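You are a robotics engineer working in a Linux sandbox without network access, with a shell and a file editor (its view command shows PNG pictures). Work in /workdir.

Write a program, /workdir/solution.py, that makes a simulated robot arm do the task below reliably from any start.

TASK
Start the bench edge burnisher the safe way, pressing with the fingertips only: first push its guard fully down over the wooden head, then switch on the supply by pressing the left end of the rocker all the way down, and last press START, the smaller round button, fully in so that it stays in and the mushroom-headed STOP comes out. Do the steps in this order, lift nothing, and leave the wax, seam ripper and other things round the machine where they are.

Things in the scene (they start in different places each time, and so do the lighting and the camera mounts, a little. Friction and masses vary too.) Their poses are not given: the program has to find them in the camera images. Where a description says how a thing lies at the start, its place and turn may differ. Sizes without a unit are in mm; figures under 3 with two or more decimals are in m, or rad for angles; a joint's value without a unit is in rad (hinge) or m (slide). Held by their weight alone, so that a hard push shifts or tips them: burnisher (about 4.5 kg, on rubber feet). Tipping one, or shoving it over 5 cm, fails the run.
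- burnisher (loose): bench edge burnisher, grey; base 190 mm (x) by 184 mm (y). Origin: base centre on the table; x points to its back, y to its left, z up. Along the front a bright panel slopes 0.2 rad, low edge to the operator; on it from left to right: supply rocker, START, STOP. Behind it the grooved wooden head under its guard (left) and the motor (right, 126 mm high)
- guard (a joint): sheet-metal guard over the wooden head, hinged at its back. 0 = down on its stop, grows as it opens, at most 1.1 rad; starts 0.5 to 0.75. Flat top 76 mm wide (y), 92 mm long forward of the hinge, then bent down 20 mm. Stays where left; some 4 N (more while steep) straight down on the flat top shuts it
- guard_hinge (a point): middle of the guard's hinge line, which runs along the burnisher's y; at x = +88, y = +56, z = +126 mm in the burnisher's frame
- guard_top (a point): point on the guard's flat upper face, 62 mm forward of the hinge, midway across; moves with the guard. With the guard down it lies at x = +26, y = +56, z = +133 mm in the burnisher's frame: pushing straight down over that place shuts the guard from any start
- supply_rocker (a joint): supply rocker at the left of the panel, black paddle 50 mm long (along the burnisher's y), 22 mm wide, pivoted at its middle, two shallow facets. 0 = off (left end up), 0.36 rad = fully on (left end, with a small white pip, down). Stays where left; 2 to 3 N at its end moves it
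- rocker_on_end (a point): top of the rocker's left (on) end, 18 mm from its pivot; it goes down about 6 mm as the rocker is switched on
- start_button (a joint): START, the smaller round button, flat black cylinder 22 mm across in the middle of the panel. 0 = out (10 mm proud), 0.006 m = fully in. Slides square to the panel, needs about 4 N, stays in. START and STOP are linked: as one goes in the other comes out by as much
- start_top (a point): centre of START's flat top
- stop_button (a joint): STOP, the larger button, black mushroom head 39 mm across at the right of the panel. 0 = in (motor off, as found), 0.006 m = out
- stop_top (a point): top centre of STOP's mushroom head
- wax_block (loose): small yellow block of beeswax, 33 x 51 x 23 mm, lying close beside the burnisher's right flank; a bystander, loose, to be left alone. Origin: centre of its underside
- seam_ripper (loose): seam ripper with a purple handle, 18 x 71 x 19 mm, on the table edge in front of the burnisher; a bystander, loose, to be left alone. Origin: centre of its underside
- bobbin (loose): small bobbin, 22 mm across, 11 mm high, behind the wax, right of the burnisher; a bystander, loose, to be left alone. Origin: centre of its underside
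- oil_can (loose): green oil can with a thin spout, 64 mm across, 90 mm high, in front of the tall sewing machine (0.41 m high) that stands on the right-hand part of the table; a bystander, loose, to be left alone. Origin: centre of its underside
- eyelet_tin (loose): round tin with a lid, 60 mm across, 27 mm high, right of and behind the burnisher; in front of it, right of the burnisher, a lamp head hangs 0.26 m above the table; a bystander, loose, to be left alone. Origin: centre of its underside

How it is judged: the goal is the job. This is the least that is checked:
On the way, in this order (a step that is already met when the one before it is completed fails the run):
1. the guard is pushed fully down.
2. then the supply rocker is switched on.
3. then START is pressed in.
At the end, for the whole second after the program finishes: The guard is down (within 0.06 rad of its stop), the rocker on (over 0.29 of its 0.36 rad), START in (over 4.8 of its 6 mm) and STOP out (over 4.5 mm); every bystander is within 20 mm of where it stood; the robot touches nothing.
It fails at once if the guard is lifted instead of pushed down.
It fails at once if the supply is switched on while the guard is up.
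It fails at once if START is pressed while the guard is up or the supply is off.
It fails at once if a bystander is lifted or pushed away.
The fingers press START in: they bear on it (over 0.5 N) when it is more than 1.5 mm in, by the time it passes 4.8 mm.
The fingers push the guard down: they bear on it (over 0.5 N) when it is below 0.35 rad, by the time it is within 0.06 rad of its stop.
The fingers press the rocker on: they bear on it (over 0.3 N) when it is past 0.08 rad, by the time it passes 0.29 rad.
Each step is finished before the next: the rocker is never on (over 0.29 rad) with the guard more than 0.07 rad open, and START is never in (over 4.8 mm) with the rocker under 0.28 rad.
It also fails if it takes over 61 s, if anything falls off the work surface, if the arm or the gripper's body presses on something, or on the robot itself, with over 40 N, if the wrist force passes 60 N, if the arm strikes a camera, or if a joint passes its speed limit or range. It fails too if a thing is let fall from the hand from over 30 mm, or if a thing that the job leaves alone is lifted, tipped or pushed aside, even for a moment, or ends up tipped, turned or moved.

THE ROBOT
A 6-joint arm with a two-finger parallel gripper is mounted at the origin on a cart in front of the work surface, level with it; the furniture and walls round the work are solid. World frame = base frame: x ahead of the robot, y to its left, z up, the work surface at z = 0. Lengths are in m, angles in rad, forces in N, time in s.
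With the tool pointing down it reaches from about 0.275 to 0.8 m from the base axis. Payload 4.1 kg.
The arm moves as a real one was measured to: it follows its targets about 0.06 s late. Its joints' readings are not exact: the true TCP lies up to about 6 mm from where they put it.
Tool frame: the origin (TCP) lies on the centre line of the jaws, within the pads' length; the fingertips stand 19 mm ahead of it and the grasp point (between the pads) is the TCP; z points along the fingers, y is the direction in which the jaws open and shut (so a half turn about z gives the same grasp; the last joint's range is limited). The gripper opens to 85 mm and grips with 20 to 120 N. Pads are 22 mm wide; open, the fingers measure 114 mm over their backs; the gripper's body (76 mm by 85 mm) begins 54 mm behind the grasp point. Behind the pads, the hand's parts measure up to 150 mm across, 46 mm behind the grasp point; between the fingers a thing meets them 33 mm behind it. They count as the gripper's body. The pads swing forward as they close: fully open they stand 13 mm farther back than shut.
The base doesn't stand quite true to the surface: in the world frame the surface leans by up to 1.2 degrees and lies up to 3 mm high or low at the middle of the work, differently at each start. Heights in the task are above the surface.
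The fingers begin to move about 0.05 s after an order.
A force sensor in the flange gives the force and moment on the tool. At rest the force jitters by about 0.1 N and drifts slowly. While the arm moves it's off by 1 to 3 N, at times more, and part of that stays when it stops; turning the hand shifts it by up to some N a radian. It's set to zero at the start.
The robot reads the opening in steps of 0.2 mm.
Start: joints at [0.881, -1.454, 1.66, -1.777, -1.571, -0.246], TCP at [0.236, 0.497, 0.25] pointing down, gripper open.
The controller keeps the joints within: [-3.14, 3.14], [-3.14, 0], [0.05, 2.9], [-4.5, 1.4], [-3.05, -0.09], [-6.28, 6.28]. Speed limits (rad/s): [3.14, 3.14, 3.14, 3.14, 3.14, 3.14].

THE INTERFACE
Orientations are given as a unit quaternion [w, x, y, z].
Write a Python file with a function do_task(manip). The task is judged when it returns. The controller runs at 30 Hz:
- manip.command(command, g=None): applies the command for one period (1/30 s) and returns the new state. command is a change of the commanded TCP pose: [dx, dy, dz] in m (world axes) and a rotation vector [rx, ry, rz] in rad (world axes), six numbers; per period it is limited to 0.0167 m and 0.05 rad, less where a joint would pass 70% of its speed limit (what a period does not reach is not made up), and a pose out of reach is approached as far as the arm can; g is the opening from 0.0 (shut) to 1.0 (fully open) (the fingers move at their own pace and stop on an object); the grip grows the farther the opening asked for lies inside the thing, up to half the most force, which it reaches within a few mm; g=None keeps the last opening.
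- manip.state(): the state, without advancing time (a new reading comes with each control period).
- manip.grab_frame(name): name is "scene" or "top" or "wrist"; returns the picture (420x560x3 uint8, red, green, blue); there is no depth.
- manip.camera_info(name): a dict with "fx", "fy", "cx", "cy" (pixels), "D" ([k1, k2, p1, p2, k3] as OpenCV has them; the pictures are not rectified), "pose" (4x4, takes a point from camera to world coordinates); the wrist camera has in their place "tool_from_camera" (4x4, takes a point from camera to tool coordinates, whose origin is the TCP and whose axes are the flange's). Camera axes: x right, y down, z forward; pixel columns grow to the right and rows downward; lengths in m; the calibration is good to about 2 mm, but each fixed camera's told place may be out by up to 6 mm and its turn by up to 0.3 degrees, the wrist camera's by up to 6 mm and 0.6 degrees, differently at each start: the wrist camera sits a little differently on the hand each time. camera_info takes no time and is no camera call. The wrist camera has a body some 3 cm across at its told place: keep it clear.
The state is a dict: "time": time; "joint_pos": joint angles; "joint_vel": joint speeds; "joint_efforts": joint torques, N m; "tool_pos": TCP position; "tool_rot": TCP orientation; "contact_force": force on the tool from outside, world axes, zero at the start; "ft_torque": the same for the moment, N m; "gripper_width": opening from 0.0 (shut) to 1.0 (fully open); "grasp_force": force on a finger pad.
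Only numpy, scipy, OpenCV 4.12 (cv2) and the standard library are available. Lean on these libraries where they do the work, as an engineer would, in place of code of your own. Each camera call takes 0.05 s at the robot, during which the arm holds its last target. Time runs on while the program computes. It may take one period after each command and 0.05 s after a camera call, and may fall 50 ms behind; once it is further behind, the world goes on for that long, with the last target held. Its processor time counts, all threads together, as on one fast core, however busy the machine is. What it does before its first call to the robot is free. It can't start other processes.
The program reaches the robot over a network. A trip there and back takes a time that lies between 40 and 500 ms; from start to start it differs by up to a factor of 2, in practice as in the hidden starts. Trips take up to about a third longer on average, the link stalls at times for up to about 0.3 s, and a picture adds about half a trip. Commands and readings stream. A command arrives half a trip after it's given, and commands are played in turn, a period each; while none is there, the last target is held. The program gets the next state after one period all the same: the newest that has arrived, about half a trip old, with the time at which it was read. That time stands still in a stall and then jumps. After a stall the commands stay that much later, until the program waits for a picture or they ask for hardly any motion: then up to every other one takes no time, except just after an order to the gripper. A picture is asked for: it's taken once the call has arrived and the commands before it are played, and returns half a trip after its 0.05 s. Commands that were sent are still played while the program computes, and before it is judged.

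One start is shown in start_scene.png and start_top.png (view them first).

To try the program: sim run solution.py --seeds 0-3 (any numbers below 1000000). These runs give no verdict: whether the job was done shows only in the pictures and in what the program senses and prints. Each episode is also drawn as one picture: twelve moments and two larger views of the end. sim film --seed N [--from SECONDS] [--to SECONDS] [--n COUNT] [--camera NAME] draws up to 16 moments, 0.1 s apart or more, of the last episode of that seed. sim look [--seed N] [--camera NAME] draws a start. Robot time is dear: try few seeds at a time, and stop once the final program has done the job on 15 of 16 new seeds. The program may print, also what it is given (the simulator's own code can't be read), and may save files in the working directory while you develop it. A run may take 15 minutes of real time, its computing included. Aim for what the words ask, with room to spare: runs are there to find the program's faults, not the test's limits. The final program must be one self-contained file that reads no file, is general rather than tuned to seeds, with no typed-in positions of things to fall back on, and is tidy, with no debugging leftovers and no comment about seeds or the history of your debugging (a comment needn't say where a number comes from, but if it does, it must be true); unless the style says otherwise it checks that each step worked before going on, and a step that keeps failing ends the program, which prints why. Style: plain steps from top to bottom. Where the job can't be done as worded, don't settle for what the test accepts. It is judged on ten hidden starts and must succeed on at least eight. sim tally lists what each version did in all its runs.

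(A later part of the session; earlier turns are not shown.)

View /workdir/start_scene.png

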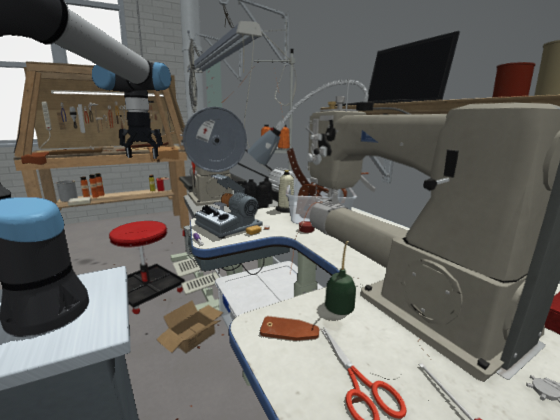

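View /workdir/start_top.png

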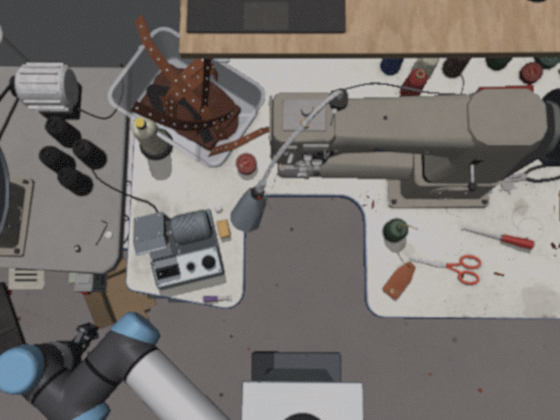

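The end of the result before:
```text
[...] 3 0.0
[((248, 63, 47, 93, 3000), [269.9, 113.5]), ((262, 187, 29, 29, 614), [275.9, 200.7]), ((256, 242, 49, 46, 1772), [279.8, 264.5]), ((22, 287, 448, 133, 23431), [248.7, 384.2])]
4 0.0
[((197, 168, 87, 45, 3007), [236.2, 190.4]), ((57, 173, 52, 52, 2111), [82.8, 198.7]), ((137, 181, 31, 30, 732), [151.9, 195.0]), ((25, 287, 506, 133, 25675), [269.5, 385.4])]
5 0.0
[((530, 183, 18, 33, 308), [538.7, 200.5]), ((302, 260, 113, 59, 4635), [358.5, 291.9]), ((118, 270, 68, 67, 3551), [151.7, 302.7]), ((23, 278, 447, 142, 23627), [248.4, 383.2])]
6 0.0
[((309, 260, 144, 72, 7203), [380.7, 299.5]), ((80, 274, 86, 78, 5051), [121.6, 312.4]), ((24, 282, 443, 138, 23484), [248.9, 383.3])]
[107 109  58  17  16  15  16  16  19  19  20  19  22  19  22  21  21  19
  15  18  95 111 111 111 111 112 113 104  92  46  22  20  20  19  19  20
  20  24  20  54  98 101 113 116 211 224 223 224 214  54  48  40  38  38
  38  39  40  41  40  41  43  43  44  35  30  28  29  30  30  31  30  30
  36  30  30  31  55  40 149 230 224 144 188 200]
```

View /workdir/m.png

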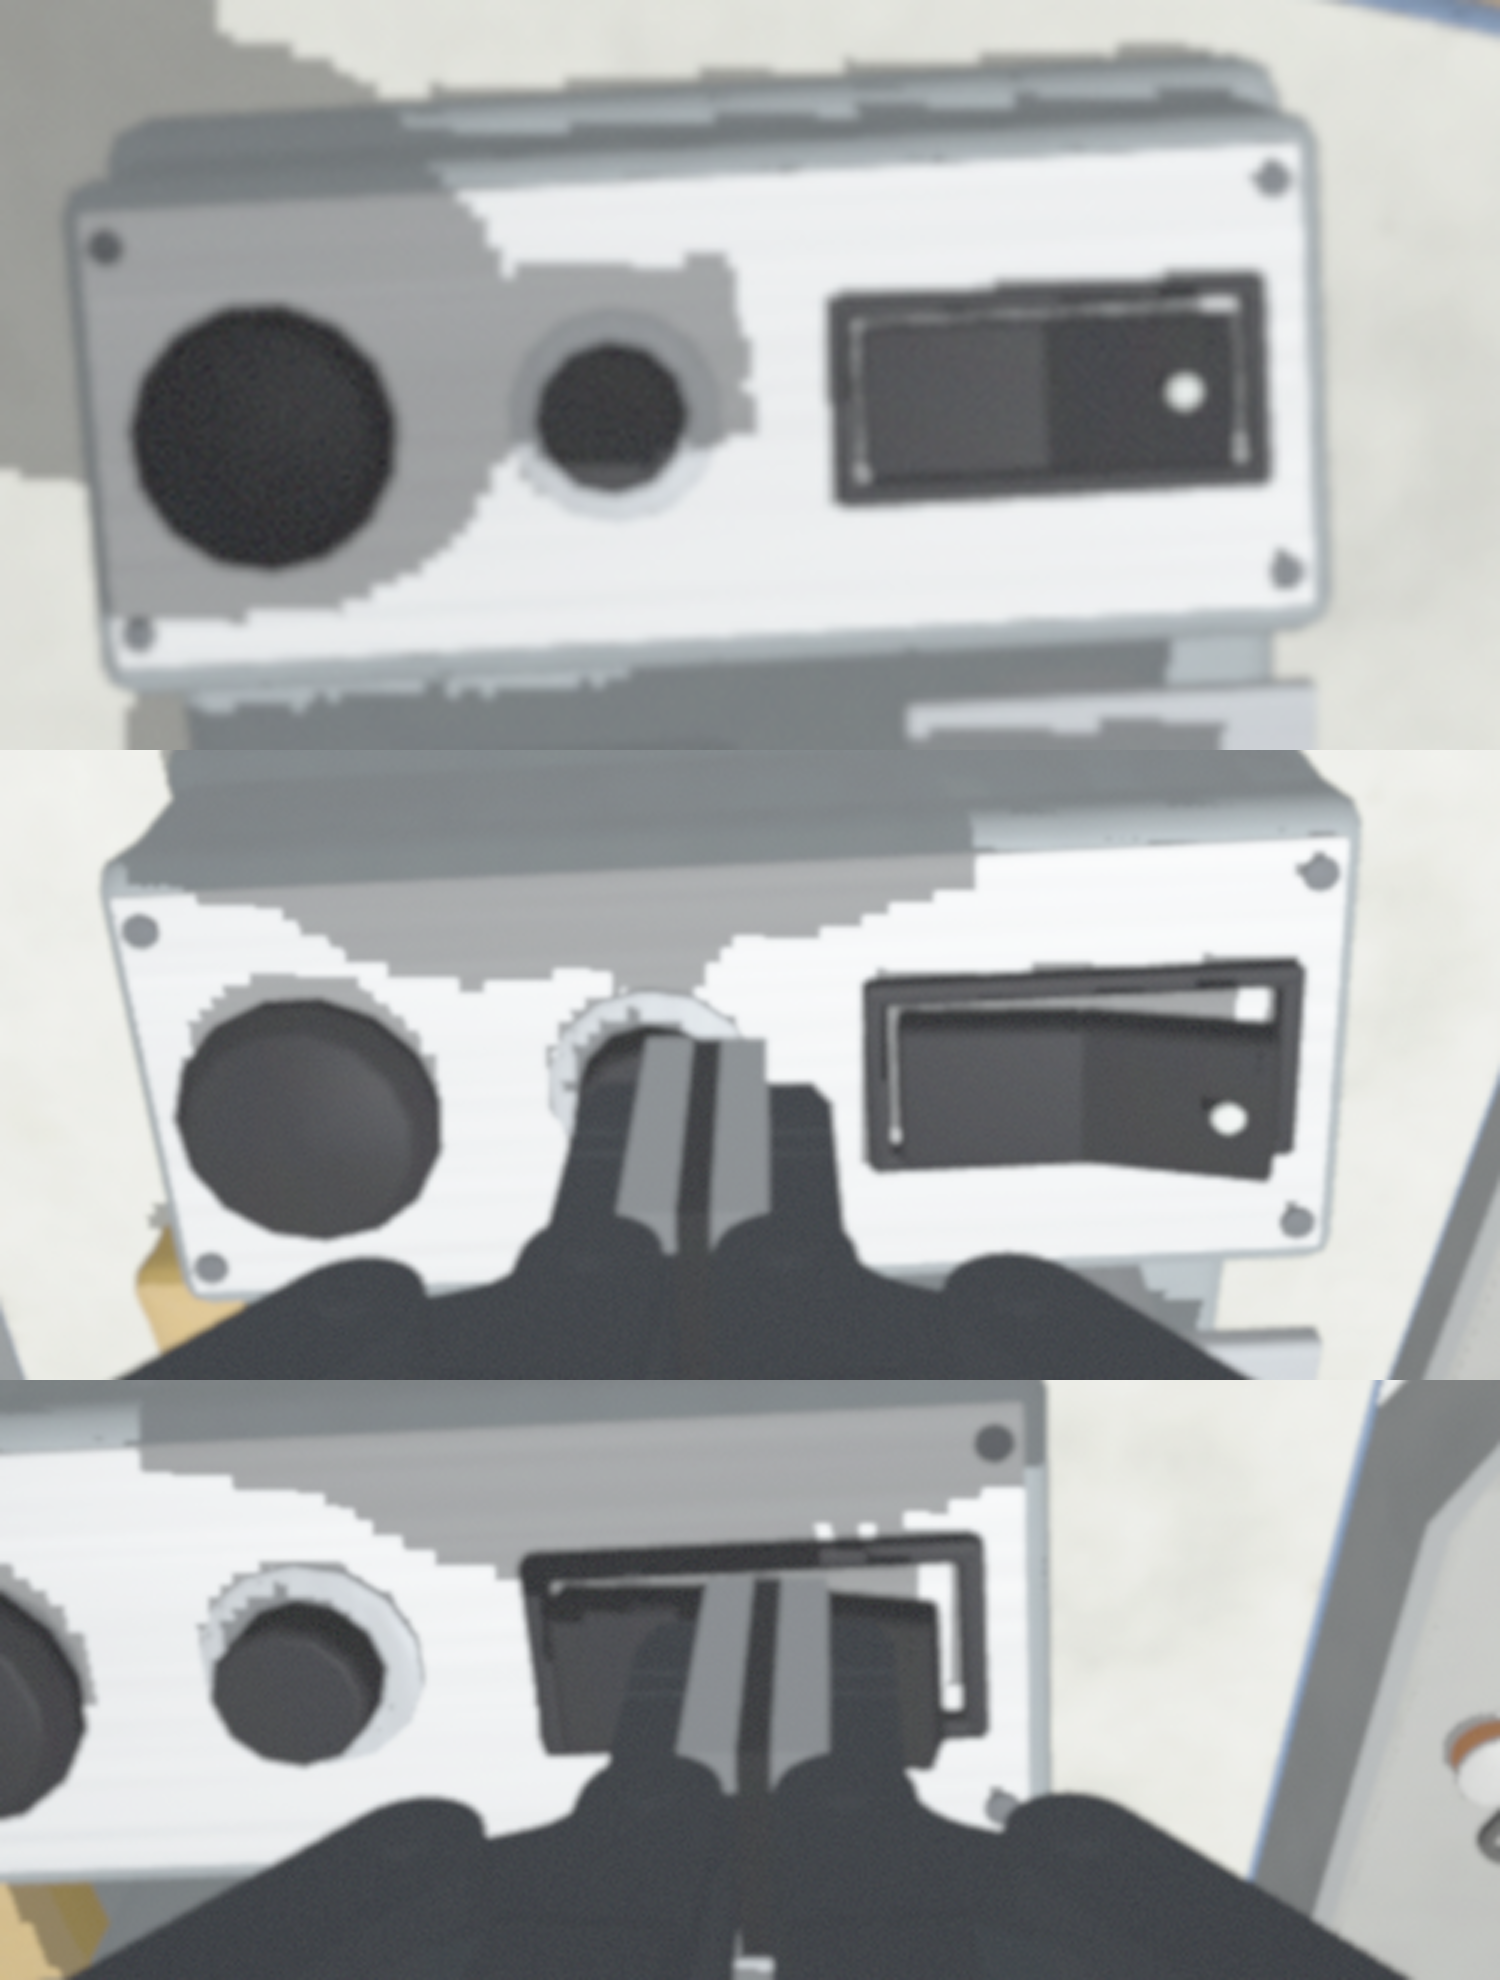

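```bash
cd /workdir; cat > ba.py <<'E'
import pickle,cv2,numpy as np
from scipy.spatial.transform import Rotation as Rot
from scipy.optimize import least_squares
np.set_printoptions(precision=2,suppress=True,linewidth=150)
o=pickle.load(open('d/p0.pkl','rb'))
# screws: front-right, back-right, front-left, back-left; pip; start; stop
obs={2:{0:(151,164.5),1:(157.5,242),2:(384,150.5),3:(387,229),4:(367,193),5:(251.8,197.5),6:(182.3,202.1)},
3:{2:(228,62),3:(314,58),0:(242,286),1:(320,284),4:(267,87),5:(275.9,200.7),6:(279.8,264.5)},
4:{0:(55,161),1:(61,239),2:(286,147),3:(289,226),4:(263,189),5:(151.9,195),6:(82.8,198.7)},
5:{0:(112,250),1:(121,351),2:(418,232),3:(417,333),4:(396,297),6:(151.7,302.7)},
6:{0:(66,250),1:(90,362),2:(460,230),3:(452,347),4:(429,312)},
7:{2:(331,241)}}
def refine(i,k,p):
    if k>4: return p
    g=o[i][1].mean(2).astype(np.float32); s=2.2 if i<5 else 3.2
    L=cv2.GaussianBlur(g,(0,0),s*.7)-cv2.GaussianBlur(g,(0,0),s*1.2)
    if k<4: L=-L
    x,y=int(round(p[0])),int(round(p[1])); w=L[y-3:y+4,x-3:x+4]; dy,dx=np.unravel_index(w.argmax(),w.shape); x+=dx-3;y+=dy-3
    f=lambda a,b,c:.5*(a-c)/(a-2*b+c)
    return (x+f(*L[y,x-1:x+2]),y+f(*L[y-1:y+2,x]))
obs={i:{k:refine(i,k,p) for k,p in d.items()} for i,d in obs.items()}
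def proj(i,P,e):
    s,c=o[i][2],o[i][3]; T=np.eye(4);T[:3,:3]=Rot.from_quat(s['tool_rot'],scalar_first=True).as_matrix();T[:3,3]=s['tool_pos']
    M=c['tool_from_camera'].copy(); M[:3,3]+=e[:3]; M[:3,:3]=Rot.from_rotvec(e[3:]).as_matrix()@M[:3,:3]
    W=np.linalg.inv(T@M); K=np.array([[c['fx'],0,c['cx']],[0,c['fy'],c['cy']],[0,0,1]])
    return cv2.projectPoints(P,cv2.Rodrigues(W[:3,:3])[0],W[:3,3],K,c['D'])[0].reshape(-1,2)
def res(x):
    P=x[6:].reshape(-1,3);r=[]
    for i,d in obs.items():
        q=proj(i,P,x[:6]); r+=[(q[k]-p)/.3 for k,p in d.items()]
    return np.r_[np.ravel(r),x[:3]/.003,x[3:6]/.005]
x=np.r_[np.zeros(6),np.tile([.44,.33,.05],7)]
r=least_squares(res,x,loss='soft_l1');x=r.x;print(r.fun*.3);print('cam',x[:6]*1e3)
print('sd',np.sqrt(np.diag(np.linalg.inv(r.jac.T@r.jac)))[:12]*1e3)
P=x[6:].reshape(-1,3);print(P*1e3)
c=P[:4].mean(0);ey=P[2]+P[3]-P[0]-P[1];ey/=np.linalg.norm(ey);ex=P[1]+P[3]-P[0]-P[2];ex-=ey*(ex@ey);ex/=np.linalg.norm(ex);R=np.c_[ex,ey,np.cross(ex,ey)]
print(c*1e3,Rot.from_matrix(R).as_euler('ZYX')*1e3);print((P-c)@R*1e3)
def back(i,px,h):
    f=lambda u:(proj(i,(c+R@np.r_[u,h])[None],x[:6])[0]-px)
    return least_squares(f,[0,0]).x*1e3
for p in [(828,295),(1262,272),(1271,483),(836,507),(1043,320),(1046,470)]: print('frame',back(2,np.array(p)/5-.4+(130,115),.002))
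for p in [(78,212),(1300,143),(1316,605),(118,668)]: print('plate',back(2,np.array(p)/5-.4+(130,115),.0))
# guard in view 3, hinge rivets etc.
yaw=Rot.from_matrix(R).as_euler('ZYX')[0]
def tri(d):
    r=least_squares(lambda P:np.ravel([proj(i,P[None],x[:6])[0]-p for i,p in d.items()]),[.5,.4,.15]);return Rot.from_euler('z',-yaw).apply(r.x-c)*1e3,r.fun
print('lip left end',tri({2:(465,351),3:(388,18)}))
print('lip right end',tri({4:(163,358),3:(388,206)}))
print(proj(2,o[2][2]['tool_pos'][None]+Rot.from_quat(o[2][2]['tool_rot'],scalar_first=True).apply([[.011,0,.019]]),x[:6]),proj(2,o[2][2]['tool_pos'][None]+Rot.from_quat(o[2][2]['tool_rot'],scalar_first=True).apply([[.011,0,.019]]),np.zeros(6)))
E
python3 ba.py
```

```text
[ 0.43 -0.17  0.09 -0.14 -0.4   0.18 -0.2  -0.14  0.04  0.05 -0.15  0.38 -0.15 -0.06 -0.09  0.15  0.12 -0.37  8.18 45.03  0.19 -1.85 -0.23  0.01
 -0.11  0.02 -0.05 -0.01  0.14  0.02  0.08 -0.01 -0.14  0.15  0.09 -0.14  0.24  0.22  0.19 -0.15 -0.16  0.33  0.94 -0.18  0.01 -0.08 -0.71  0.06
 -0.37 -0.17 -0.13 -0.08  0.29 -0.09 -1.43  0.05 -0.68  0.12  1.87  0.19  0.07  0.36 -0.04  0.04  0.29 -1.12  0.34 -0.31  0.26 -0.62 -0.13  0.87]
cam [  3.38  -3.15   2.59 -10.31  -2.19  14.52]
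sd [0.72 0.37 1.03 1.05 2.11 1.92 0.34 0.4  1.11 0.3  0.28 0.95]
[[418.15 248.3   60.1 ]
 [472.84 252.98  70.84]
 [402.64 412.69  61.58]
 [457.14 418.07  72.54]
 [428.16 398.9   83.41]
 [437.82 320.69  70.71]
 [442.45 271.62  70.73]]
[437.69 333.01  66.27] [  92.52 -195.31    9.76]
[[-27.96 -82.55   0.06]
 [ 27.96 -82.94  -0.06]
 [-27.92  82.58  -0.06]
 [ 27.92  82.9    0.06]
 [ -0.01  66.65  16.83]
 [ -0.13 -12.24   4.67]
 [ -0.05 -61.52   5.16]]
frame [-15.35  19.46]
frame [-15.05  80.76]
frame [14.98 81.04]
frame [14.89 18.97]
frame [-10.07  49.63]
frame [11.29 49.13]
plate [-33.25 -86.43]
plate [-32.81  87.14]
plate [33.31 87.38]
plate [ 32.79 -86.57]
lip left end (array([ 47.93,  93.56, 125.43]), array([ 0.56, -0.48,  0.39,  0.44]))
lip right end (array([ 48.99,  17.23, 125.37]), array([ 1.22, -0.2 ,  0.07,  1.16]))
[[255.92 283.51]] [[248.16 271.75]]
```

```bash
cd /workdir; cat > solution.py <<'E'
"""Start the bench edge burnisher: guard down, supply rocker on, START in.

The top camera finds the control panel roughly. Three wrist pictures then fix
the burnisher's pose and the wrist camera's seat on the hand together. Each
control is pressed with the shut fingertips until it meets its end stop.
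"""
from collections import namedtuple

import cv2
import numpy as np
from scipy.optimize import least_squares
from scipy.spatial.transform import Rotation

cv2.setNumThreads(1)


def pose(position=(0, 0, 0), yaw=0.0, pitch=0.0, roll=0.0):
    matrix = np.eye(4)
    matrix[:3, :3] = Rotation.from_euler("ZYX", [yaw, pitch, roll]).as_matrix()
    matrix[:3, 3] = position
    return matrix


def apply(matrix, point):
    return matrix[:3, :3] @ point + matrix[:3, 3]


# The burnisher, in its own frame. The panel frame lies midway between the panel's
# four screws, with x up the slope, y to the left and z square to the panel.
SLOPE = 0.2
PANEL = pose((-0.058, 0, 0.066), pitch=-SLOPE)
GUARD_SHUT = np.array([0.026, 0.056, 0.133])
GUARD_CLEARANCE = 0.090  # above GUARD_SHUT, the fingertips clear the open guard

# The controls, in the panel frame.
ROCKER_ON = np.array([0, 0.070, 0.0105])  # top of the left end when it is down
START_IN = np.array([0, -0.012, 0.003])  # top of START when it is in
PANEL_CLEARANCE = 0.030

# Round marks on the panel: centre in the panel frame, radius, brighter (+1) or darker (-1).
Spot = namedtuple("Spot", "centre radius sign")
SCREWS = [Spot((x, y, 0), 0.0025, -1) for x in (-0.028, 0.028) for y in (-0.0827, 0.0827)]
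PIP = Spot((0, 0.0666, 0.0168), 0.0025, +1)
STOP = Spot((0, -0.0615, 0.005), 0.0195, -1)

# The hand.
FINGERTIP = 0.019
PEAK_STEP, PEAK_TURN = 0.007, 0.035  # per period, in free space
PUSH_STEP, CREEP_STEP = 0.0015, 0.00015  # per period, against a control
CREEP_LEAD = 0.001  # how far the commands may run ahead of the newest reading
END_STOP_FORCE = 12.0
CRASH_FORCE = 30.0
TRIES = 3

View = namedtuple("View", "image intrinsics mount camera")


class StepFailed(Exception):
    pass


# ---------------------------------------------------------------- seeing

def take_view(manip, name):
    """An undistorted log-brightness picture, with the camera's pose in two parts."""
    picture = manip.grab_frame(name)
    info = manip.camera_info(name)
    intrinsics = np.array([[info["fx"], 0, info["cx"]], [0, info["fy"], info["cy"]], [0, 0, 1]])
    grey = cv2.undistort(cv2.cvtColor(picture, cv2.COLOR_RGB2GRAY), intrinsics, np.array(info["D"]))
    image = np.log(grey.astype(np.float32) + 20)
    if name == "wrist":
        return View(image, intrinsics, tool_pose(manip.state()), np.array(info["tool_from_camera"]))
    return View(image, intrinsics, np.eye(4), np.array(info["pose"]))


def projection(view):
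    return view.intrinsics @ np.linalg.inv(view.mount @ view.camera)[:3]


def project(view, point):
    pixel = projection(view) @ np.append(point, 1)
    return pixel[:2] / pixel[2]


def grid(half_x, half_y, step):
    nx, ny = round(half_x / step), round(half_y / step)
    return np.mgrid[-nx:nx + 1, -ny:ny + 1] * step


def match(view, plane, pattern, step, reach):
    """Slide a pattern over the picture laid flat on a plane; give the best score and place."""
    margin = round(reach / step)
    rows, columns = np.array(pattern.shape) + 2 * margin
    cell_to_plane = np.array([[0, step, -step * (rows // 2)], [step, 0, -step * (columns // 2)],
                              [0, 0, 0], [0, 0, 1]])
    flat = cv2.warpPerspective(view.image, projection(view) @ plane @ cell_to_plane, (columns, rows),
                               flags=cv2.INTER_LINEAR | cv2.WARP_INVERSE_MAP)
    scores = cv2.matchTemplate(flat, pattern.astype(np.float32), cv2.TM_CCOEFF_NORMED)
    _, score, _, (column, row) = cv2.minMaxLoc(scores)
    return score, plane @ pose(((row - margin) * step, (column - margin) * step, 0))


def match_panel(view, plane, turns, step, reach):
    """Find the row of three black controls on the bright panel, trying several turns."""
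    x, y = grid(0.031, 0.086, step)
    black = (np.hypot(x, y - STOP.centre[1]) < STOP.radius) | (np.hypot(x, y - START_IN[1]) < 0.011)
    black |= (abs(x) < 0.015) & (abs(y - 0.050) < 0.031)
    pattern = cv2.GaussianBlur(1.0 - black, (0, 0), 0.8)
    return max((match(view, plane @ pose(yaw=turn), pattern, step, reach) for turn in turns),
               key=lambda found: found[0])


def find_spot(view, panel, spot, reach):
    """The pixel of a round mark near where the panel pose puts it, or None."""
    step = 0.00025
    x, y = grid(spot.radius + 0.002, spot.radius + 0.002, step)
    pattern = cv2.GaussianBlur(spot.sign * (np.hypot(x, y) < spot.radius).astype(float), (0, 0), 2)
    score, place = match(view, panel @ pose(spot.centre), pattern, step, reach)
    return project(view, place[:3, 3]) if score > 0.7 else None


def find_burnisher_roughly(manip):
    """Search the top picture over all that the arm can reach."""
    for _ in range(TRIES):
        score, panel = match_panel(take_view(manip, "top"), pose((0, 0, PANEL[2, 3])),
                                   np.arange(-1.0, 1.01, 0.08), step=0.004, reach=0.8)
        if score > 0.6:
            yaw = np.arctan2(panel[1, 0], panel[0, 0])
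            return pose(panel[:3, 3], yaw) @ pose(-PANEL[:3, 3])
    raise StepFailed("the top camera does not show the burnisher's panel")


def sight_marks(manip, burnisher):
    """Take a wrist picture; give it and the (spot, pixel) pairs of the screws and the pip."""
    controls = pose((0, 0, 0.005))
    for _ in range(TRIES):
        view = take_view(manip, "wrist")
        score, found = match_panel(view, burnisher @ PANEL @ controls,
                                   np.arange(-0.12, 0.121, 0.015), step=0.001, reach=0.035)
        panel = found @ np.linalg.inv(controls)
        marks = [(spot, find_spot(view, panel, spot, 0.006)) for spot in SCREWS + [PIP]]
        marks = [(spot, pixel) for spot, pixel in marks if pixel is not None]
        if score > 0.5 and len(marks) >= 3:
            return view, marks
    raise StepFailed("the wrist camera does not show the panel's screws")


def fit_burnisher(sightings, guess):
    """Fit the burnisher's pose and the wrist camera's seat to the sighted marks."""
    def unpack(v):
        return guess @ pose(v[:3], *v[3:6]), pose(v[6:9], *v[9:])

    def pixel_errors(v):
        burnisher, seat = unpack(v)
        return np.array([project(view._replace(camera=view.camera @ seat),
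                                 apply(burnisher @ PANEL, spot.centre)) - pixel
                         for view, marks in sightings for spot, pixel in marks])

    spread = np.array([0.1, 0.1, 0.01, 0.5, 0.02, 0.02] + [0.004] * 3 + [0.008] * 3)
    fit = least_squares(lambda v: np.r_[pixel_errors(v).ravel() / 0.4, v / spread],
                        np.zeros(12), x_scale=spread, loss="soft_l1")
    if np.median(np.linalg.norm(pixel_errors(fit.x), axis=1)) > 1.5:
        raise StepFailed("the wrist pictures disagree about where the burnisher stands")
    return unpack(fit.x)


def spot_height(view, seat, burnisher, spot):
    """Height above the panel of a mark on its centre line, from a slanting view (NaN if unseen)."""
    view = view._replace(camera=view.camera @ seat)
    panel = burnisher @ PANEL
    pixel = find_spot(view, panel, spot, 0.008)
    if pixel is None:
        return np.nan
    camera = np.linalg.inv(panel) @ view.mount @ view.camera
    ray = camera[:3, :3] @ np.linalg.solve(view.intrinsics, np.append(pixel, 1))
    return camera[2, 3] - ray[2] * camera[0, 3] / ray[0]


# ---------------------------------------------------------------- moving

def tool_pose(state):
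    matrix = pose(state["tool_pos"])
    matrix[:3, :3] = Rotation.from_quat(state["tool_rot"], scalar_first=True).as_matrix()
    return matrix


def difference(goal, start):
    turn = Rotation.from_matrix(goal[:3, :3] @ start[:3, :3].T).as_rotvec()
    return np.r_[goal[:3, 3] - start[:3, 3], turn]


def hand_at(burnisher, tip, lean=SLOPE, yaw=0.0):
    """Tool pose with the fingertips at a point of the burnisher's frame.

    At yaw 0 the camera is on the operator's side, and the hand leans that way too.
    """
    return burnisher @ pose(tip, yaw, np.pi - lean) @ pose((0, 0, -FINGERTIP))


class Arm:
    """Streams commands with the fingers shut and keeps count of the commanded pose."""

    def __init__(self, manip):
        self.manip = manip
        self.target = tool_pose(manip.state())

    def step(self, change):
        self.target[:3, 3] += change[:3]
        self.target[:3, :3] = Rotation.from_rotvec(change[3:]).as_matrix() @ self.target[:3, :3]
        return self.manip.command(change, 0.0)

    def glide(self, goal, peak_step=PEAK_STEP):
        """Send a smooth straight move, without waiting for the arm."""
        change = difference(goal, self.target)
        periods = max(np.linalg.norm(change[:3]) / peak_step, np.linalg.norm(change[3:]) / PEAK_TURN)
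        progress = (1 - np.cos(np.linspace(0, np.pi, int(periods * np.pi / 2) + 8))) / 2
        before = np.array(self.manip.state()["contact_force"])
        for share in np.diff(progress):
            force = self.step(change * share)["contact_force"]
            if np.linalg.norm(force) > max(CRASH_FORCE, np.linalg.norm(before) + 10):
                raise StepFailed("the hand ran into something")

    def move(self, goal):
        """Move, and wait until the readings show the arm at rest there."""
        for _ in range(TRIES):
            self.glide(goal)
            for _ in range(60):
                state = self.step(np.zeros(6))
                error = difference(goal, tool_pose(state))
                if np.abs(error).max() < 0.0005 and np.abs(state["joint_vel"]).max() < 0.01:
                    return
            self.target = tool_pose(state)
        raise StepFailed("the arm does not reach its goal")

    def press(self, end, direction, clearance, doubt):
        """Push along a direction to a firm stop expected within `doubt` of the pose `end`, and back off.

        Gives how far beyond `end` the stop was met, or NaN if there was none.
        """
        def at(depth):
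            return pose(direction * depth) @ end

        self.move(at(-clearance))
        bias = np.mean([self.step(np.zeros(6))["contact_force"] for _ in range(4)], axis=0)
        self.glide(at(-doubt), PUSH_STEP)
        depth, stop, firm = -doubt, np.nan, 0
        for _ in range(450):
            state = self.manip.state()
            reached = (state["tool_pos"] - end[:3, 3]) @ direction
            firm = firm + 1 if (bias - state["contact_force"]) @ direction > END_STOP_FORCE else 0
            if firm >= 3:
                stop = reached
                break
            if reached > doubt:
                break
            advance = 0.0 if firm else np.clip(reached + CREEP_LEAD - depth, 0, CREEP_STEP)
            depth += advance
            self.step(np.r_[direction * advance, 0, 0, 0])
        self.glide(at(-clearance))
        return stop


# ---------------------------------------------------------------- the job

def start_burnisher(manip):
    arm = Arm(manip)

    # Find the burnisher, then look at its panel from the side, from above and at a slant.
    rough = find_burnisher_roughly(manip)
    side = hand_at(rough, (-0.075, 0.015, 0.24), lean=0, yaw=-np.pi / 2)
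    above = hand_at(rough, (-0.075, 0, 0.23), lean=0)
    slant = hand_at(rough, (-0.080, 0, 0.125), lean=0.35)
    sightings = []
    for viewpoint in (side, above, slant):
        arm.move(viewpoint)
        sightings.append(sight_marks(manip, rough))
    burnisher, seat = fit_burnisher(sightings, rough)
    slant_view = sightings[-1][0]
    pip_off = spot_height(slant_view, seat, burnisher, PIP)
    stop_in = spot_height(slant_view, seat, burnisher, STOP)
    if np.isnan(pip_off + stop_in):
        raise StepFailed("the wrist camera does not show the rocker's pip and STOP")
    down = -burnisher[:3, 2]
    into_panel = -(burnisher @ PANEL)[:3, 2]

    # 1. Push the guard down onto its stop. The stop's height then corrects the burnisher's.
    arm.glide(above)
    for _ in range(TRIES):
        stop = arm.press(hand_at(burnisher, GUARD_SHUT), down, GUARD_CLEARANCE, doubt=0.008)
        print("guard", stop)
        if abs(stop) < 0.008:
            break
    else:
        raise StepFailed("the guard does not come down onto its stop")
    arm.glide(above)
    arm.glide(slant)

    # 2. Press the rocker's left end down, and see that its pip has sunk.
    for _ in range(TRIES):
        stop = arm.press(hand_at(burnisher, apply(PANEL, ROCKER_ON)), into_panel, PANEL_CLEARANCE, doubt=0.006)
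        arm.move(slant)
        sunk = pip_off - spot_height(take_view(manip, "wrist"), seat, burnisher, PIP)
        print("rocker", stop, sunk)
        if sunk > 0.004:
            break
    else:
        raise StepFailed("the supply rocker does not switch on")

    # 3. Press START in, and see that STOP has come out.
    for _ in range(TRIES):
        stop = arm.press(hand_at(burnisher, apply(PANEL, START_IN)), into_panel, PANEL_CLEARANCE, doubt=0.006)
        arm.move(slant)
        risen = spot_height(take_view(manip, "wrist"), seat, burnisher, STOP) - stop_in
        print("start", stop, risen)
        if risen > 0.004:
            break
    else:
        raise StepFailed("START does not stay in")


def do_task(manip):
    try:
        start_burnisher(manip)
    except StepFailed as reason:
        print(f"Stopped: {reason}.")
E
cat > t0.py <<'E'
import pickle,time,numpy as np,solution as S
np.set_printoptions(precision=2,suppress=True,linewidth=150)
o=pickle.load(open('d/p0.pkl','rb'))
class M:
    def __init__(s,i): s.i=i
    def grab_frame(s,n): return o[s.i][1]
    def camera_info(s,n): return o[s.i][3]
    def state(s): return o[s.i][2]
t=time.time(); r=S.find_burnisher_roughly(M(0)); print(r*1e3,time.time()-t)
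om=S.match
def m(*a):
    x=om(*a)
    if a[3]<.0005: print('  score',round(x[0],2))
    return x
S.match=m
ss=[]
for i in (3,2,5):
    t=time.time();ss.append(S.sight_marks(M(i),r));print([p for _,p in ss[-1][1]],time.time()-t)
t=time.time();b,seat=S.fit_burnisher(ss,r);print(b@S.PANEL*1e3,seat*1e3,time.time()-t)
print(S.spot_height(ss[-1][0],seat,b,S.PIP),S.spot_height(ss[-1][0],seat,b,S.STOP))
import cv2
for i in range(1,7):
    o.append(('top',cv2.imread(f'pics/look_{i}.png')[...,::-1].copy(),o[0][2],o[0][3]))
    v=S.take_view(M(-1),'top'); sc,p=S.match_panel(v,S.pose((0,0,.066)),np.arange(-1,1.01,.08),.004,.8); print(sc,p[:3,3]*1e3,np.arctan2(p[1,0],p[0,0]))
E
python3 t0.py
```

```text
[[ 724.84  688.92    0.    412.05]
 [-688.92  724.84    0.   -794.48]
 [   0.      0.   1000.      0.  ]
 [   0.      0.      0.   1000.  ]] 0.48233485221862793
  score 0.0
  score 0.0
  score 0.0
  score 0.0
  score 0.0
  score 0.0
  score 0.0
  score 0.0
  score 0.0
  score 0.0
  score 0.0
  score 0.0
  score 0.0
  score 0.0
  score 0.0
Traceback (most recent call last):
  File "/workdir/t0.py", line 18, in <module>
    t=time.time();ss.append(S.sight_marks(M(i),r));print([p for _,p in ss[-1][1]],time.time()-t)
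                            ~~~~~~~~~~~~~^^^^^^^^
  File "/workdir/solution.py", line 145, in sight_marks
    raise StepFailed("the wrist camera does not show the panel's screws")
solution.StepFailed: the wrist camera does not show the panel's screws
```

```bash
cd /workdir; python3 - <<'E'
s=open('solution.py').read()
s=s.replace("""flags=cv2.INTER_LINEAR | cv2.WARP_INVERSE_MAP)
""","""flags=cv2.INTER_LINEAR | cv2.WARP_INVERSE_MAP,
                               borderValue=float(view.image.mean()))
    flat[::2, ::2] += 0.05  # a faint texture keeps the correlation defined on blank areas
""")
open('solution.py','w').write(s)
E
python3 t0.py
```

```text
[[ 992.81 -119.71    0.    501.09]
 [ 119.71  992.81    0.    338.42]
 [   0.      0.   1000.      0.  ]
 [   0.      0.      0.   1000.  ]] 0.680286169052124
  score 0.61
  score 0.95
  score 0.66
  score 0.96
  score 0.98
[array([227.79,  62.05]), array([311.33,  56.58]), array([265.2 ,  86.83])] 0.17201900482177734
  score 0.91
  score 0.93
  score 0.63
  score 0.94
  score 0.98
[array([150.66, 164.2 ]), array([384.05, 150.41]), array([386.85, 228.75]), array([366.53, 193.03])] 0.20349884033203125
  score 0.96
  score 0.95
  score 0.9
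  score 0.94
  score 0.99
[array([110.51, 252.33]), array([416.86, 234.92]), array([120.8, 351.1]), array([419.76, 335.42]), array([395.51, 296.78])] 0.20003843307495117
[[ 976.8  -101.37 -188.65  437.89]
 [  96.85  994.75  -33.02  332.89]
 [ 191.01   13.98  981.49   68.99]
 [   0.      0.      0.   1000.  ]] [[ 999.9   -13.11    5.46   -3.28]
 [  13.12  999.91   -0.91   -2.18]
 [  -5.45    0.99  999.98   -0.19]
 [   0.      0.      0.   1000.  ]] 0.23933005332946777
  score 0.99
  score 0.94
0.01680000000000037 0.004177445100357835
0.9182612895965576 [443.51 331.48  66.  ] 0.11999999999999944
0.942460834980011 [499.2  301.33  66.  ] 0.4399999999999993
0.9446574449539185 [458.35 350.61  66.  ] 0.03999999999999959
0.9221658706665039 [472.93 310.51  66.  ] 0.35999999999999943
0.9532063007354736 [462.41 341.81  66.  ] 0.11999999999999944
0.9082401990890503 [450.63 372.63  66.  ] 0.11999999999999944
```

```bash
cd /workdir; sed -i 's/(-0.075, 0.015, 0.24)/(-0.075, -0.02, 0.24)/' solution.py
cat > tail.txt <<'E'

_do=do_task
def do_task(manip):
    import pickle,hashlib
    log=[];frames=[];ev=[]
    class W:
        def command(s,c,g=None):
            st=manip.command(c,g); log.append((np.array(c),st)); return st
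        def state(s): return manip.state()
        def camera_info(s,n): return manip.camera_info(n)
        def grab_frame(s,n):
            im=manip.grab_frame(n); frames.append((n,im,manip.state(),manip.camera_info(n))); return im
    g=globals(); of=g['fit_burnisher']; op=Arm.press
    def f(s,r):
        b,seat=of(s,r); ev.append(('fit',b,seat,r))
        print('marks',[len(m) for _,m in s],'pos',(b[:3,3]*1e3).round(1),'ypr',Rotation.from_matrix(b[:3,:3]).as_euler('ZYX').round(3),'rough err',(difference(b,r)*1e3).round(0),'seat',(difference(seat,np.eye(4))*1e3).round(1)); return b,seat
    def p(self,end,d,*a,**k):
        i=len(log); r=op(self,end,d,*a,**k); ev.append(('press',i,len(log),end,d,r)); return r
    g['fit_burnisher']=f; Arm.press=p
    w=W()
    try: _do(w)
    finally:
        tag='%.0f'%(manip.camera_info('wrist')['fx']*100); print('tag',tag)
        pickle.dump((log,frames,ev),open(f'd/r{tag}.pkl','wb'))
E
cat > plot.py <<'E'
import pickle,sys,numpy as np
log,fr,ev=pickle.load(open(f'd/r{sys.argv[1]}.pkl','rb'))
cmd=log[0][1]['tool_pos']+np.cumsum([c[:3] for c,_ in log],0)
for e in ev:
    if e[0]!='press':continue
    _,a,b,end,d,r=e; print('press',r)
    F=np.array([s['contact_force'] for _,s in log]);dep=np.array([(s['tool_pos']-end[:3,3])@d for _,s in log])
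    i0=a+np.argmax(dep[a:b]>-.029 if d[2]>-.99 else (dep[a:b]>-.088)&(np.array([np.linalg.norm(np.cross(s['tool_pos']-end[:3,3],d)) for _,s in log[a:b]])<.002))
    bias=F[i0-6:i0-2].mean(0)
    for i in range(i0,min(b+6,len(log)),int(sys.argv[2])):
        f=F[i]-bias
        print('%6.2f cmd %6.2f meas %6.2f  F %5.1f lat %4.1f w %.3f'%(log[i][1]['time'],(cmd[i]-end[:3,3])@d*1e3,dep[i]*1e3,-f@d,np.linalg.norm(np.cross(f,d)),log[i][1]['gripper_width']))
E
cat solution.py tail.txt > dbg.py; sim run dbg.py --seeds 0
```

```text
seed 0: ran (12.29 s, 0.43 s of it while the program computed)
  peaks (forces smoothed over 0.04 s; joint_speed as a share of its limit): {'wrist_N': 37.17, 'joint_speed': 0.38}
  printed:
    marks [5, 5, 5] pos [494.5 340.    2.5] ypr [0.109 0.008 0.005] rough err [ -7.   2.   2.   4.   9. -11.] seat [-3.3 -1.5 -0.8  4.1  6.9  2.7]
    Stopped: the hand ran into something.
    tag 45619
seed 0 drawn, picture: /workdir/pics/film_3_0.png
1 run
```

View /workdir/pics/film_3_0.png

```bash
cd /workdir; python3 -c "
import pickle,numpy as np
np.set_printoptions(precision=1,suppress=True,linewidth=150)
log,fr,ev=pickle.load(open('d/r45619.pkl','rb'))
b=np.linalg.inv(ev[0][1])
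for c,s in log[-75::2]: print('%.2f'%s['time'],(b[:3,:3]@s['tool_pos']+b[:3,3])*1e3,s['contact_force'],s['ft_torque'],s['gripper_width'])"
```

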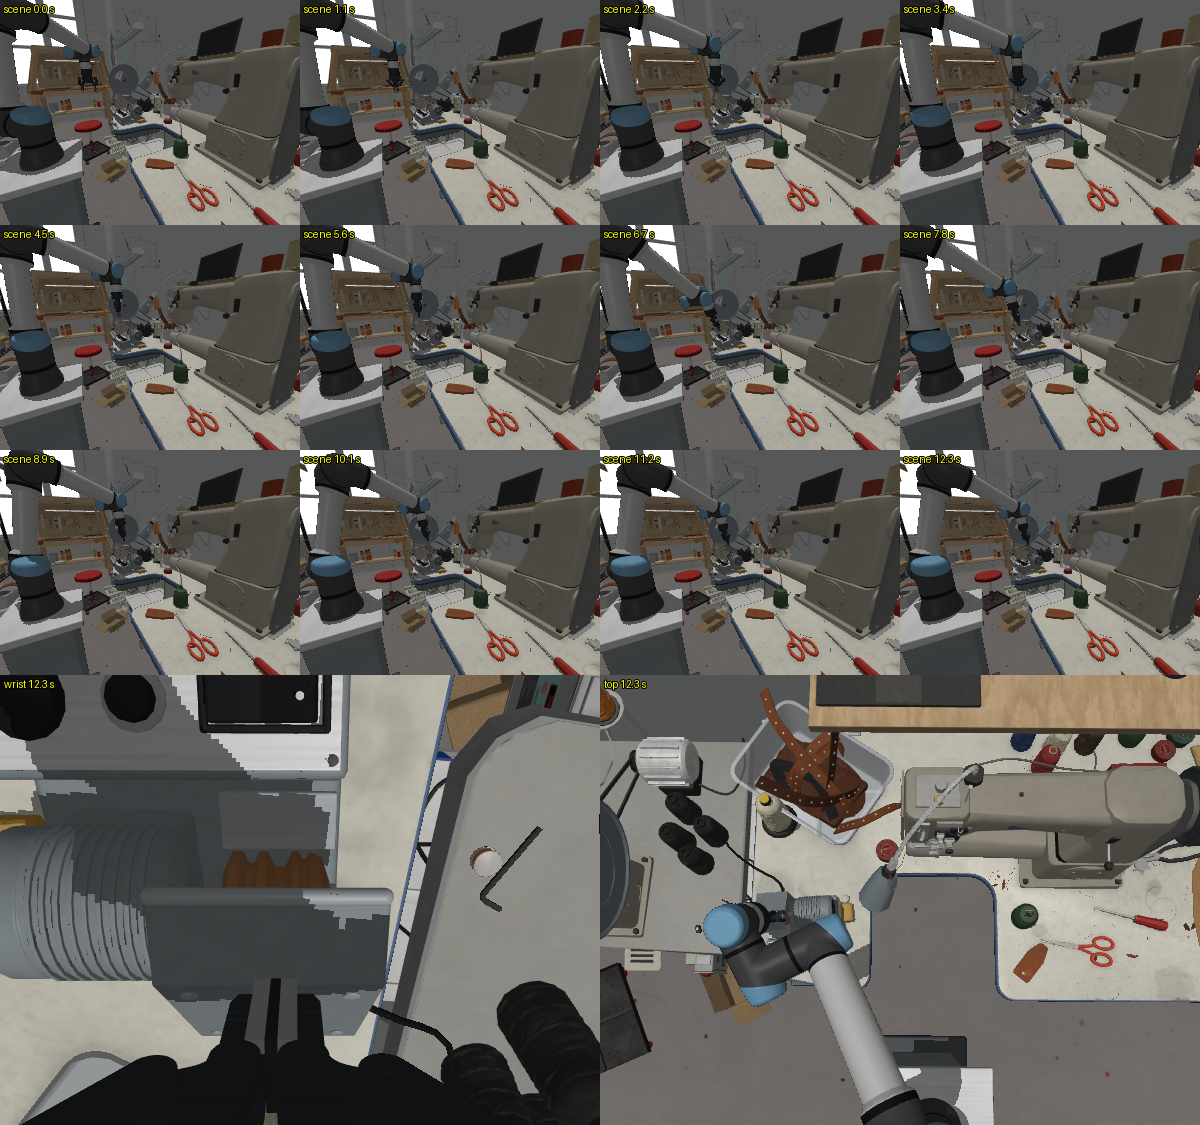

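```text
8.45 [-68.8  -0.9 246. ] [-8.3 -9.2  0.2] [-0.4  0.3 -0.1] 0.0
8.52 [-65.5   1.1 245.8] [-8.3 -8.9 -0.2] [-0.4  0.3 -0. ] 0.0
8.57 [-61.3   3.8 245.6] [-7.8 -9.6 -1. ] [-0.3  0.3 -0.1] 0.0
8.65 [-54.1   8.3 245.3] [ -7.9 -10.6  -1. ] [-0.3  0.3 -0.1] 0.0
8.71 [-47.3  12.5 245. ] [ -7.7 -10.    0.4] [-0.3  0.4 -0.1] 0.0
8.78 [-37.7  18.5 244.5] [-6.3 -8.9 -0.5] [-0.3  0.4 -0.1] 0.0
8.85 [-28.5  24.3 244.1] [-8.3 -8.5 -1.4] [-0.3  0.4 -0.1] 0.0
8.91 [-20.3  29.4 243.7] [-7.6 -9.6 -0.5] [-0.3  0.4 -0.1] 0.0
8.98 [-10.   35.9 243.2] [-7.7 -9.1 -0.1] [-0.3  0.5 -0.1] 0.0
9.05 [ -1.4  41.2 242.7] [-8.1 -9.4 -0.9] [-0.3  0.5 -0.1] 0.0
9.12 [  6.2  46.  242.3] [-7.7 -9.1 -0.7] [-0.3  0.5 -0.1] 0.0
9.18 [ 12.6  50.  242. ] [-7.1 -8.9 -1. ] [-0.3  0.5 -0.1] 0.0
9.24 [ 16.9  52.8 241.7] [-7.  -8.3 -1.5] [-0.3  0.5 -0.1] 0.0
9.32 [ 20.7  55.1 241.6] [-6.9 -8.4 -1.6] [-0.3  0.5 -0.1] 0.0
9.38 [ 22.   55.9 241.5] [-6.8 -8.3 -1.6] [-0.3  0.5 -0.1] 0.0
9.45 [ 22.2  56.1 241.5] [-7.3 -8.7 -1.6] [-0.3  0.6 -0.1] 0.0
9.45 [ 22.2  56.1 241.5] [-7.3 -8.7 -1.6] [-0.3  0.6 -0.1] 0.0
9.58 [ 22.2  56.  241.6] [-7.3 -8.9 -1.6] [-0.3  0.6 -0.1] 0.0
9.64 [ 22.2  56.  241.6] [-7.1 -8.9 -1.6] [-0.3  0.6 -0.1] 0.0
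9.72 [ 22.2  56.  241.6] [-7.4 -8.9 -1.6] [-0.3  0.6 -0.1] 0.0
9.78 [ 22.2  56.  241.4] [-7.3 -9.  -1.5] [-0.3  0.6 -0.1] 0.0
9.85 [ 22.2  56.  241. ] [-7.1 -8.8 -1. ] [-0.3  0.6 -0.1] 0.0
9.91 [ 22.2  56.  240.4] [-7.4 -8.9 -1.2] [-0.3  0.6 -0.1] 0.0
9.98 [ 22.3  56.  239.6] [-7.5 -8.8 -1.2] [-0.4  0.6 -0.1] 0.0
10.05 [ 22.2  56.  238.6] [-7.5 -8.5 -1.3] [-0.3  0.6 -0.1] 0.0
10.12 [ 22.2  56.  237.5] [-6.7 -8.6 -1.2] [-0.3  0.6 -0.1] 0.0
10.18 [ 22.2  56.  236.2] [-7.1 -8.4 -1.2] [-0.3  0.6 -0.1] 0.0
10.25 [ 22.2  56.  234.7] [-7.6 -8.7 -0.9] [-0.3  0.6 -0.1] 0.0
10.32 [ 22.2  56.  233. ] [-7.2 -9.1 -1. ] [-0.3  0.6 -0.1] 0.0
10.38 [ 22.2  56.  231.2] [-7.4 -8.7 -1.2] [-0.3  0.6 -0.1] 0.0
10.45 [ 22.2  56.  229.3] [-7.3 -8.2 -1.4] [-0.3  0.6 -0.1] 0.0
10.52 [ 22.2  56.  227.3] [-7.2 -8.6 -1.1] [-0.3  0.6 -0.1] 0.0
10.58 [ 22.2  56.  225. ] [-7.2 -8.8 -0.8] [-0.3  0.6 -0.1] 0.0
10.65 [ 22.2  56.  222.7] [-6.8 -9.  -0.7] [-0.3  0.5 -0.1] 0.0
10.72 [ 22.2  56.  220.3] [-7.2 -8.9 -0.2] [-0.3  0.6 -0.1] 0.0
10.78 [ 22.2  56.  217.8] [-7.7 -9.1 -0.9] [-0.3  0.6 -0.1] 0.0
10.84 [ 22.2  56.  215.6] [-7.3 -8.9 -1.1] [-0.3  0.6 -0.1] 0.0
10.92 [ 21.9  56.2 213.1] [-25.7 -14.3  19.2] [-1.7  4.7 -0.2] -0.0
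```

```bash
cd /workdir; cat > ov.py <<'E'
import pickle,sys,cv2,numpy as np,solution as S
log,fr,ev=pickle.load(open(f'd/r{sys.argv[1]}.pkl','rb'))
_,b,seat,r=ev[0]; out=[]
for n,im,s,c in fr[1:4]:
    class M:
        grab_frame=lambda _,n:im; camera_info=lambda _,n:c; state=lambda _:s
    v=S.take_view(M(),'wrist'); v=v._replace(camera=v.camera@seat)
    I=cv2.resize(cv2.undistort(im,v.intrinsics,c['D'])[...,::-1],None,fx=2,fy=2,interpolation=cv2.INTER_CUBIC)
    def L(ps,col): cv2.polylines(I,[np.int32([S.project(v,S.apply(b,np.array(p)/1e3))*2+.5 for p in ps])],True,col,1)
    L([(-95,-92,8),(-95,92,8),(95,92,8),(95,-92,8)],(0,0,255))
    a=float(sys.argv[2]); g=lambda s,y:(88-s*np.cos(a)+7*np.sin(a),y,126+s*np.sin(a)+7*np.cos(a))
    L([g(0,18),g(0,94),g(92,94),g(92,18)],(0,255,0)); out.append(I)
cv2.imwrite('m.png',np.vstack([out[0],out[2]]))
E
python3 ov.py 45619 0.7
cat > lamp.py <<'E'
import pickle,numpy as np,solution as S,cv2
o=pickle.load(open('d/p0.pkl','rb'))
cv2.imwrite('m2.png',np.hstack([cv2.resize(o[0][1][140:260,200:320,::-1],None,fx=5,fy=5),cv2.resize(cv2.imread('pics/look_1.png')[140:260,200:320],None,fx=5,fy=5)]))
c=o[0][3]
for px,z in (((250,228),.26),((239,212),.28),((262,222),.28),((268,190),.35)):
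    d=c['pose'][:3,:3]@np.array([(px[0]-c['cx'])/c['fx'],(px[1]-c['cy'])/c['fy'],1]);p=c['pose'][:3,3];print(p+d*(z-p[2])/d[2])
def fk(q):
    d=[.1625,0,0,.1333,.0997,.0996];a=[0,-.425,-.3922,0,0,0];al=[np.pi/2,0,0,np.pi/2,-np.pi/2,0];T=S.pose(yaw=np.pi);out=[]
    for i in range(6): T=T@S.pose((0,0,d[i]),q[i])@S.pose((a[i],0,0),roll=al[i]);out.append(T[:3,3])
    return np.array(out)
log,fr,ev=pickle.load(open('d/r45619.pkl','rb'));s=log[-1][1];print(fk(s['joint_pos']).round(3),s['tool_pos'])
E
python3 lamp.py
```

View /workdir/m.png

```text
[0.52698231 0.14488422 0.26      ]
[0.56055829 0.16890663 0.28      ]
[0.53773022 0.11672003 0.28      ]
[0.59582404 0.10159926 0.35      ]
[[0.    0.    0.162]
 [0.108 0.056 0.57 ]
 [0.438 0.227 0.447]
 [0.377 0.345 0.447]
 [0.464 0.39  0.465]
 [0.483 0.393 0.367]] [0.51206663 0.39747207 0.21566262]
```

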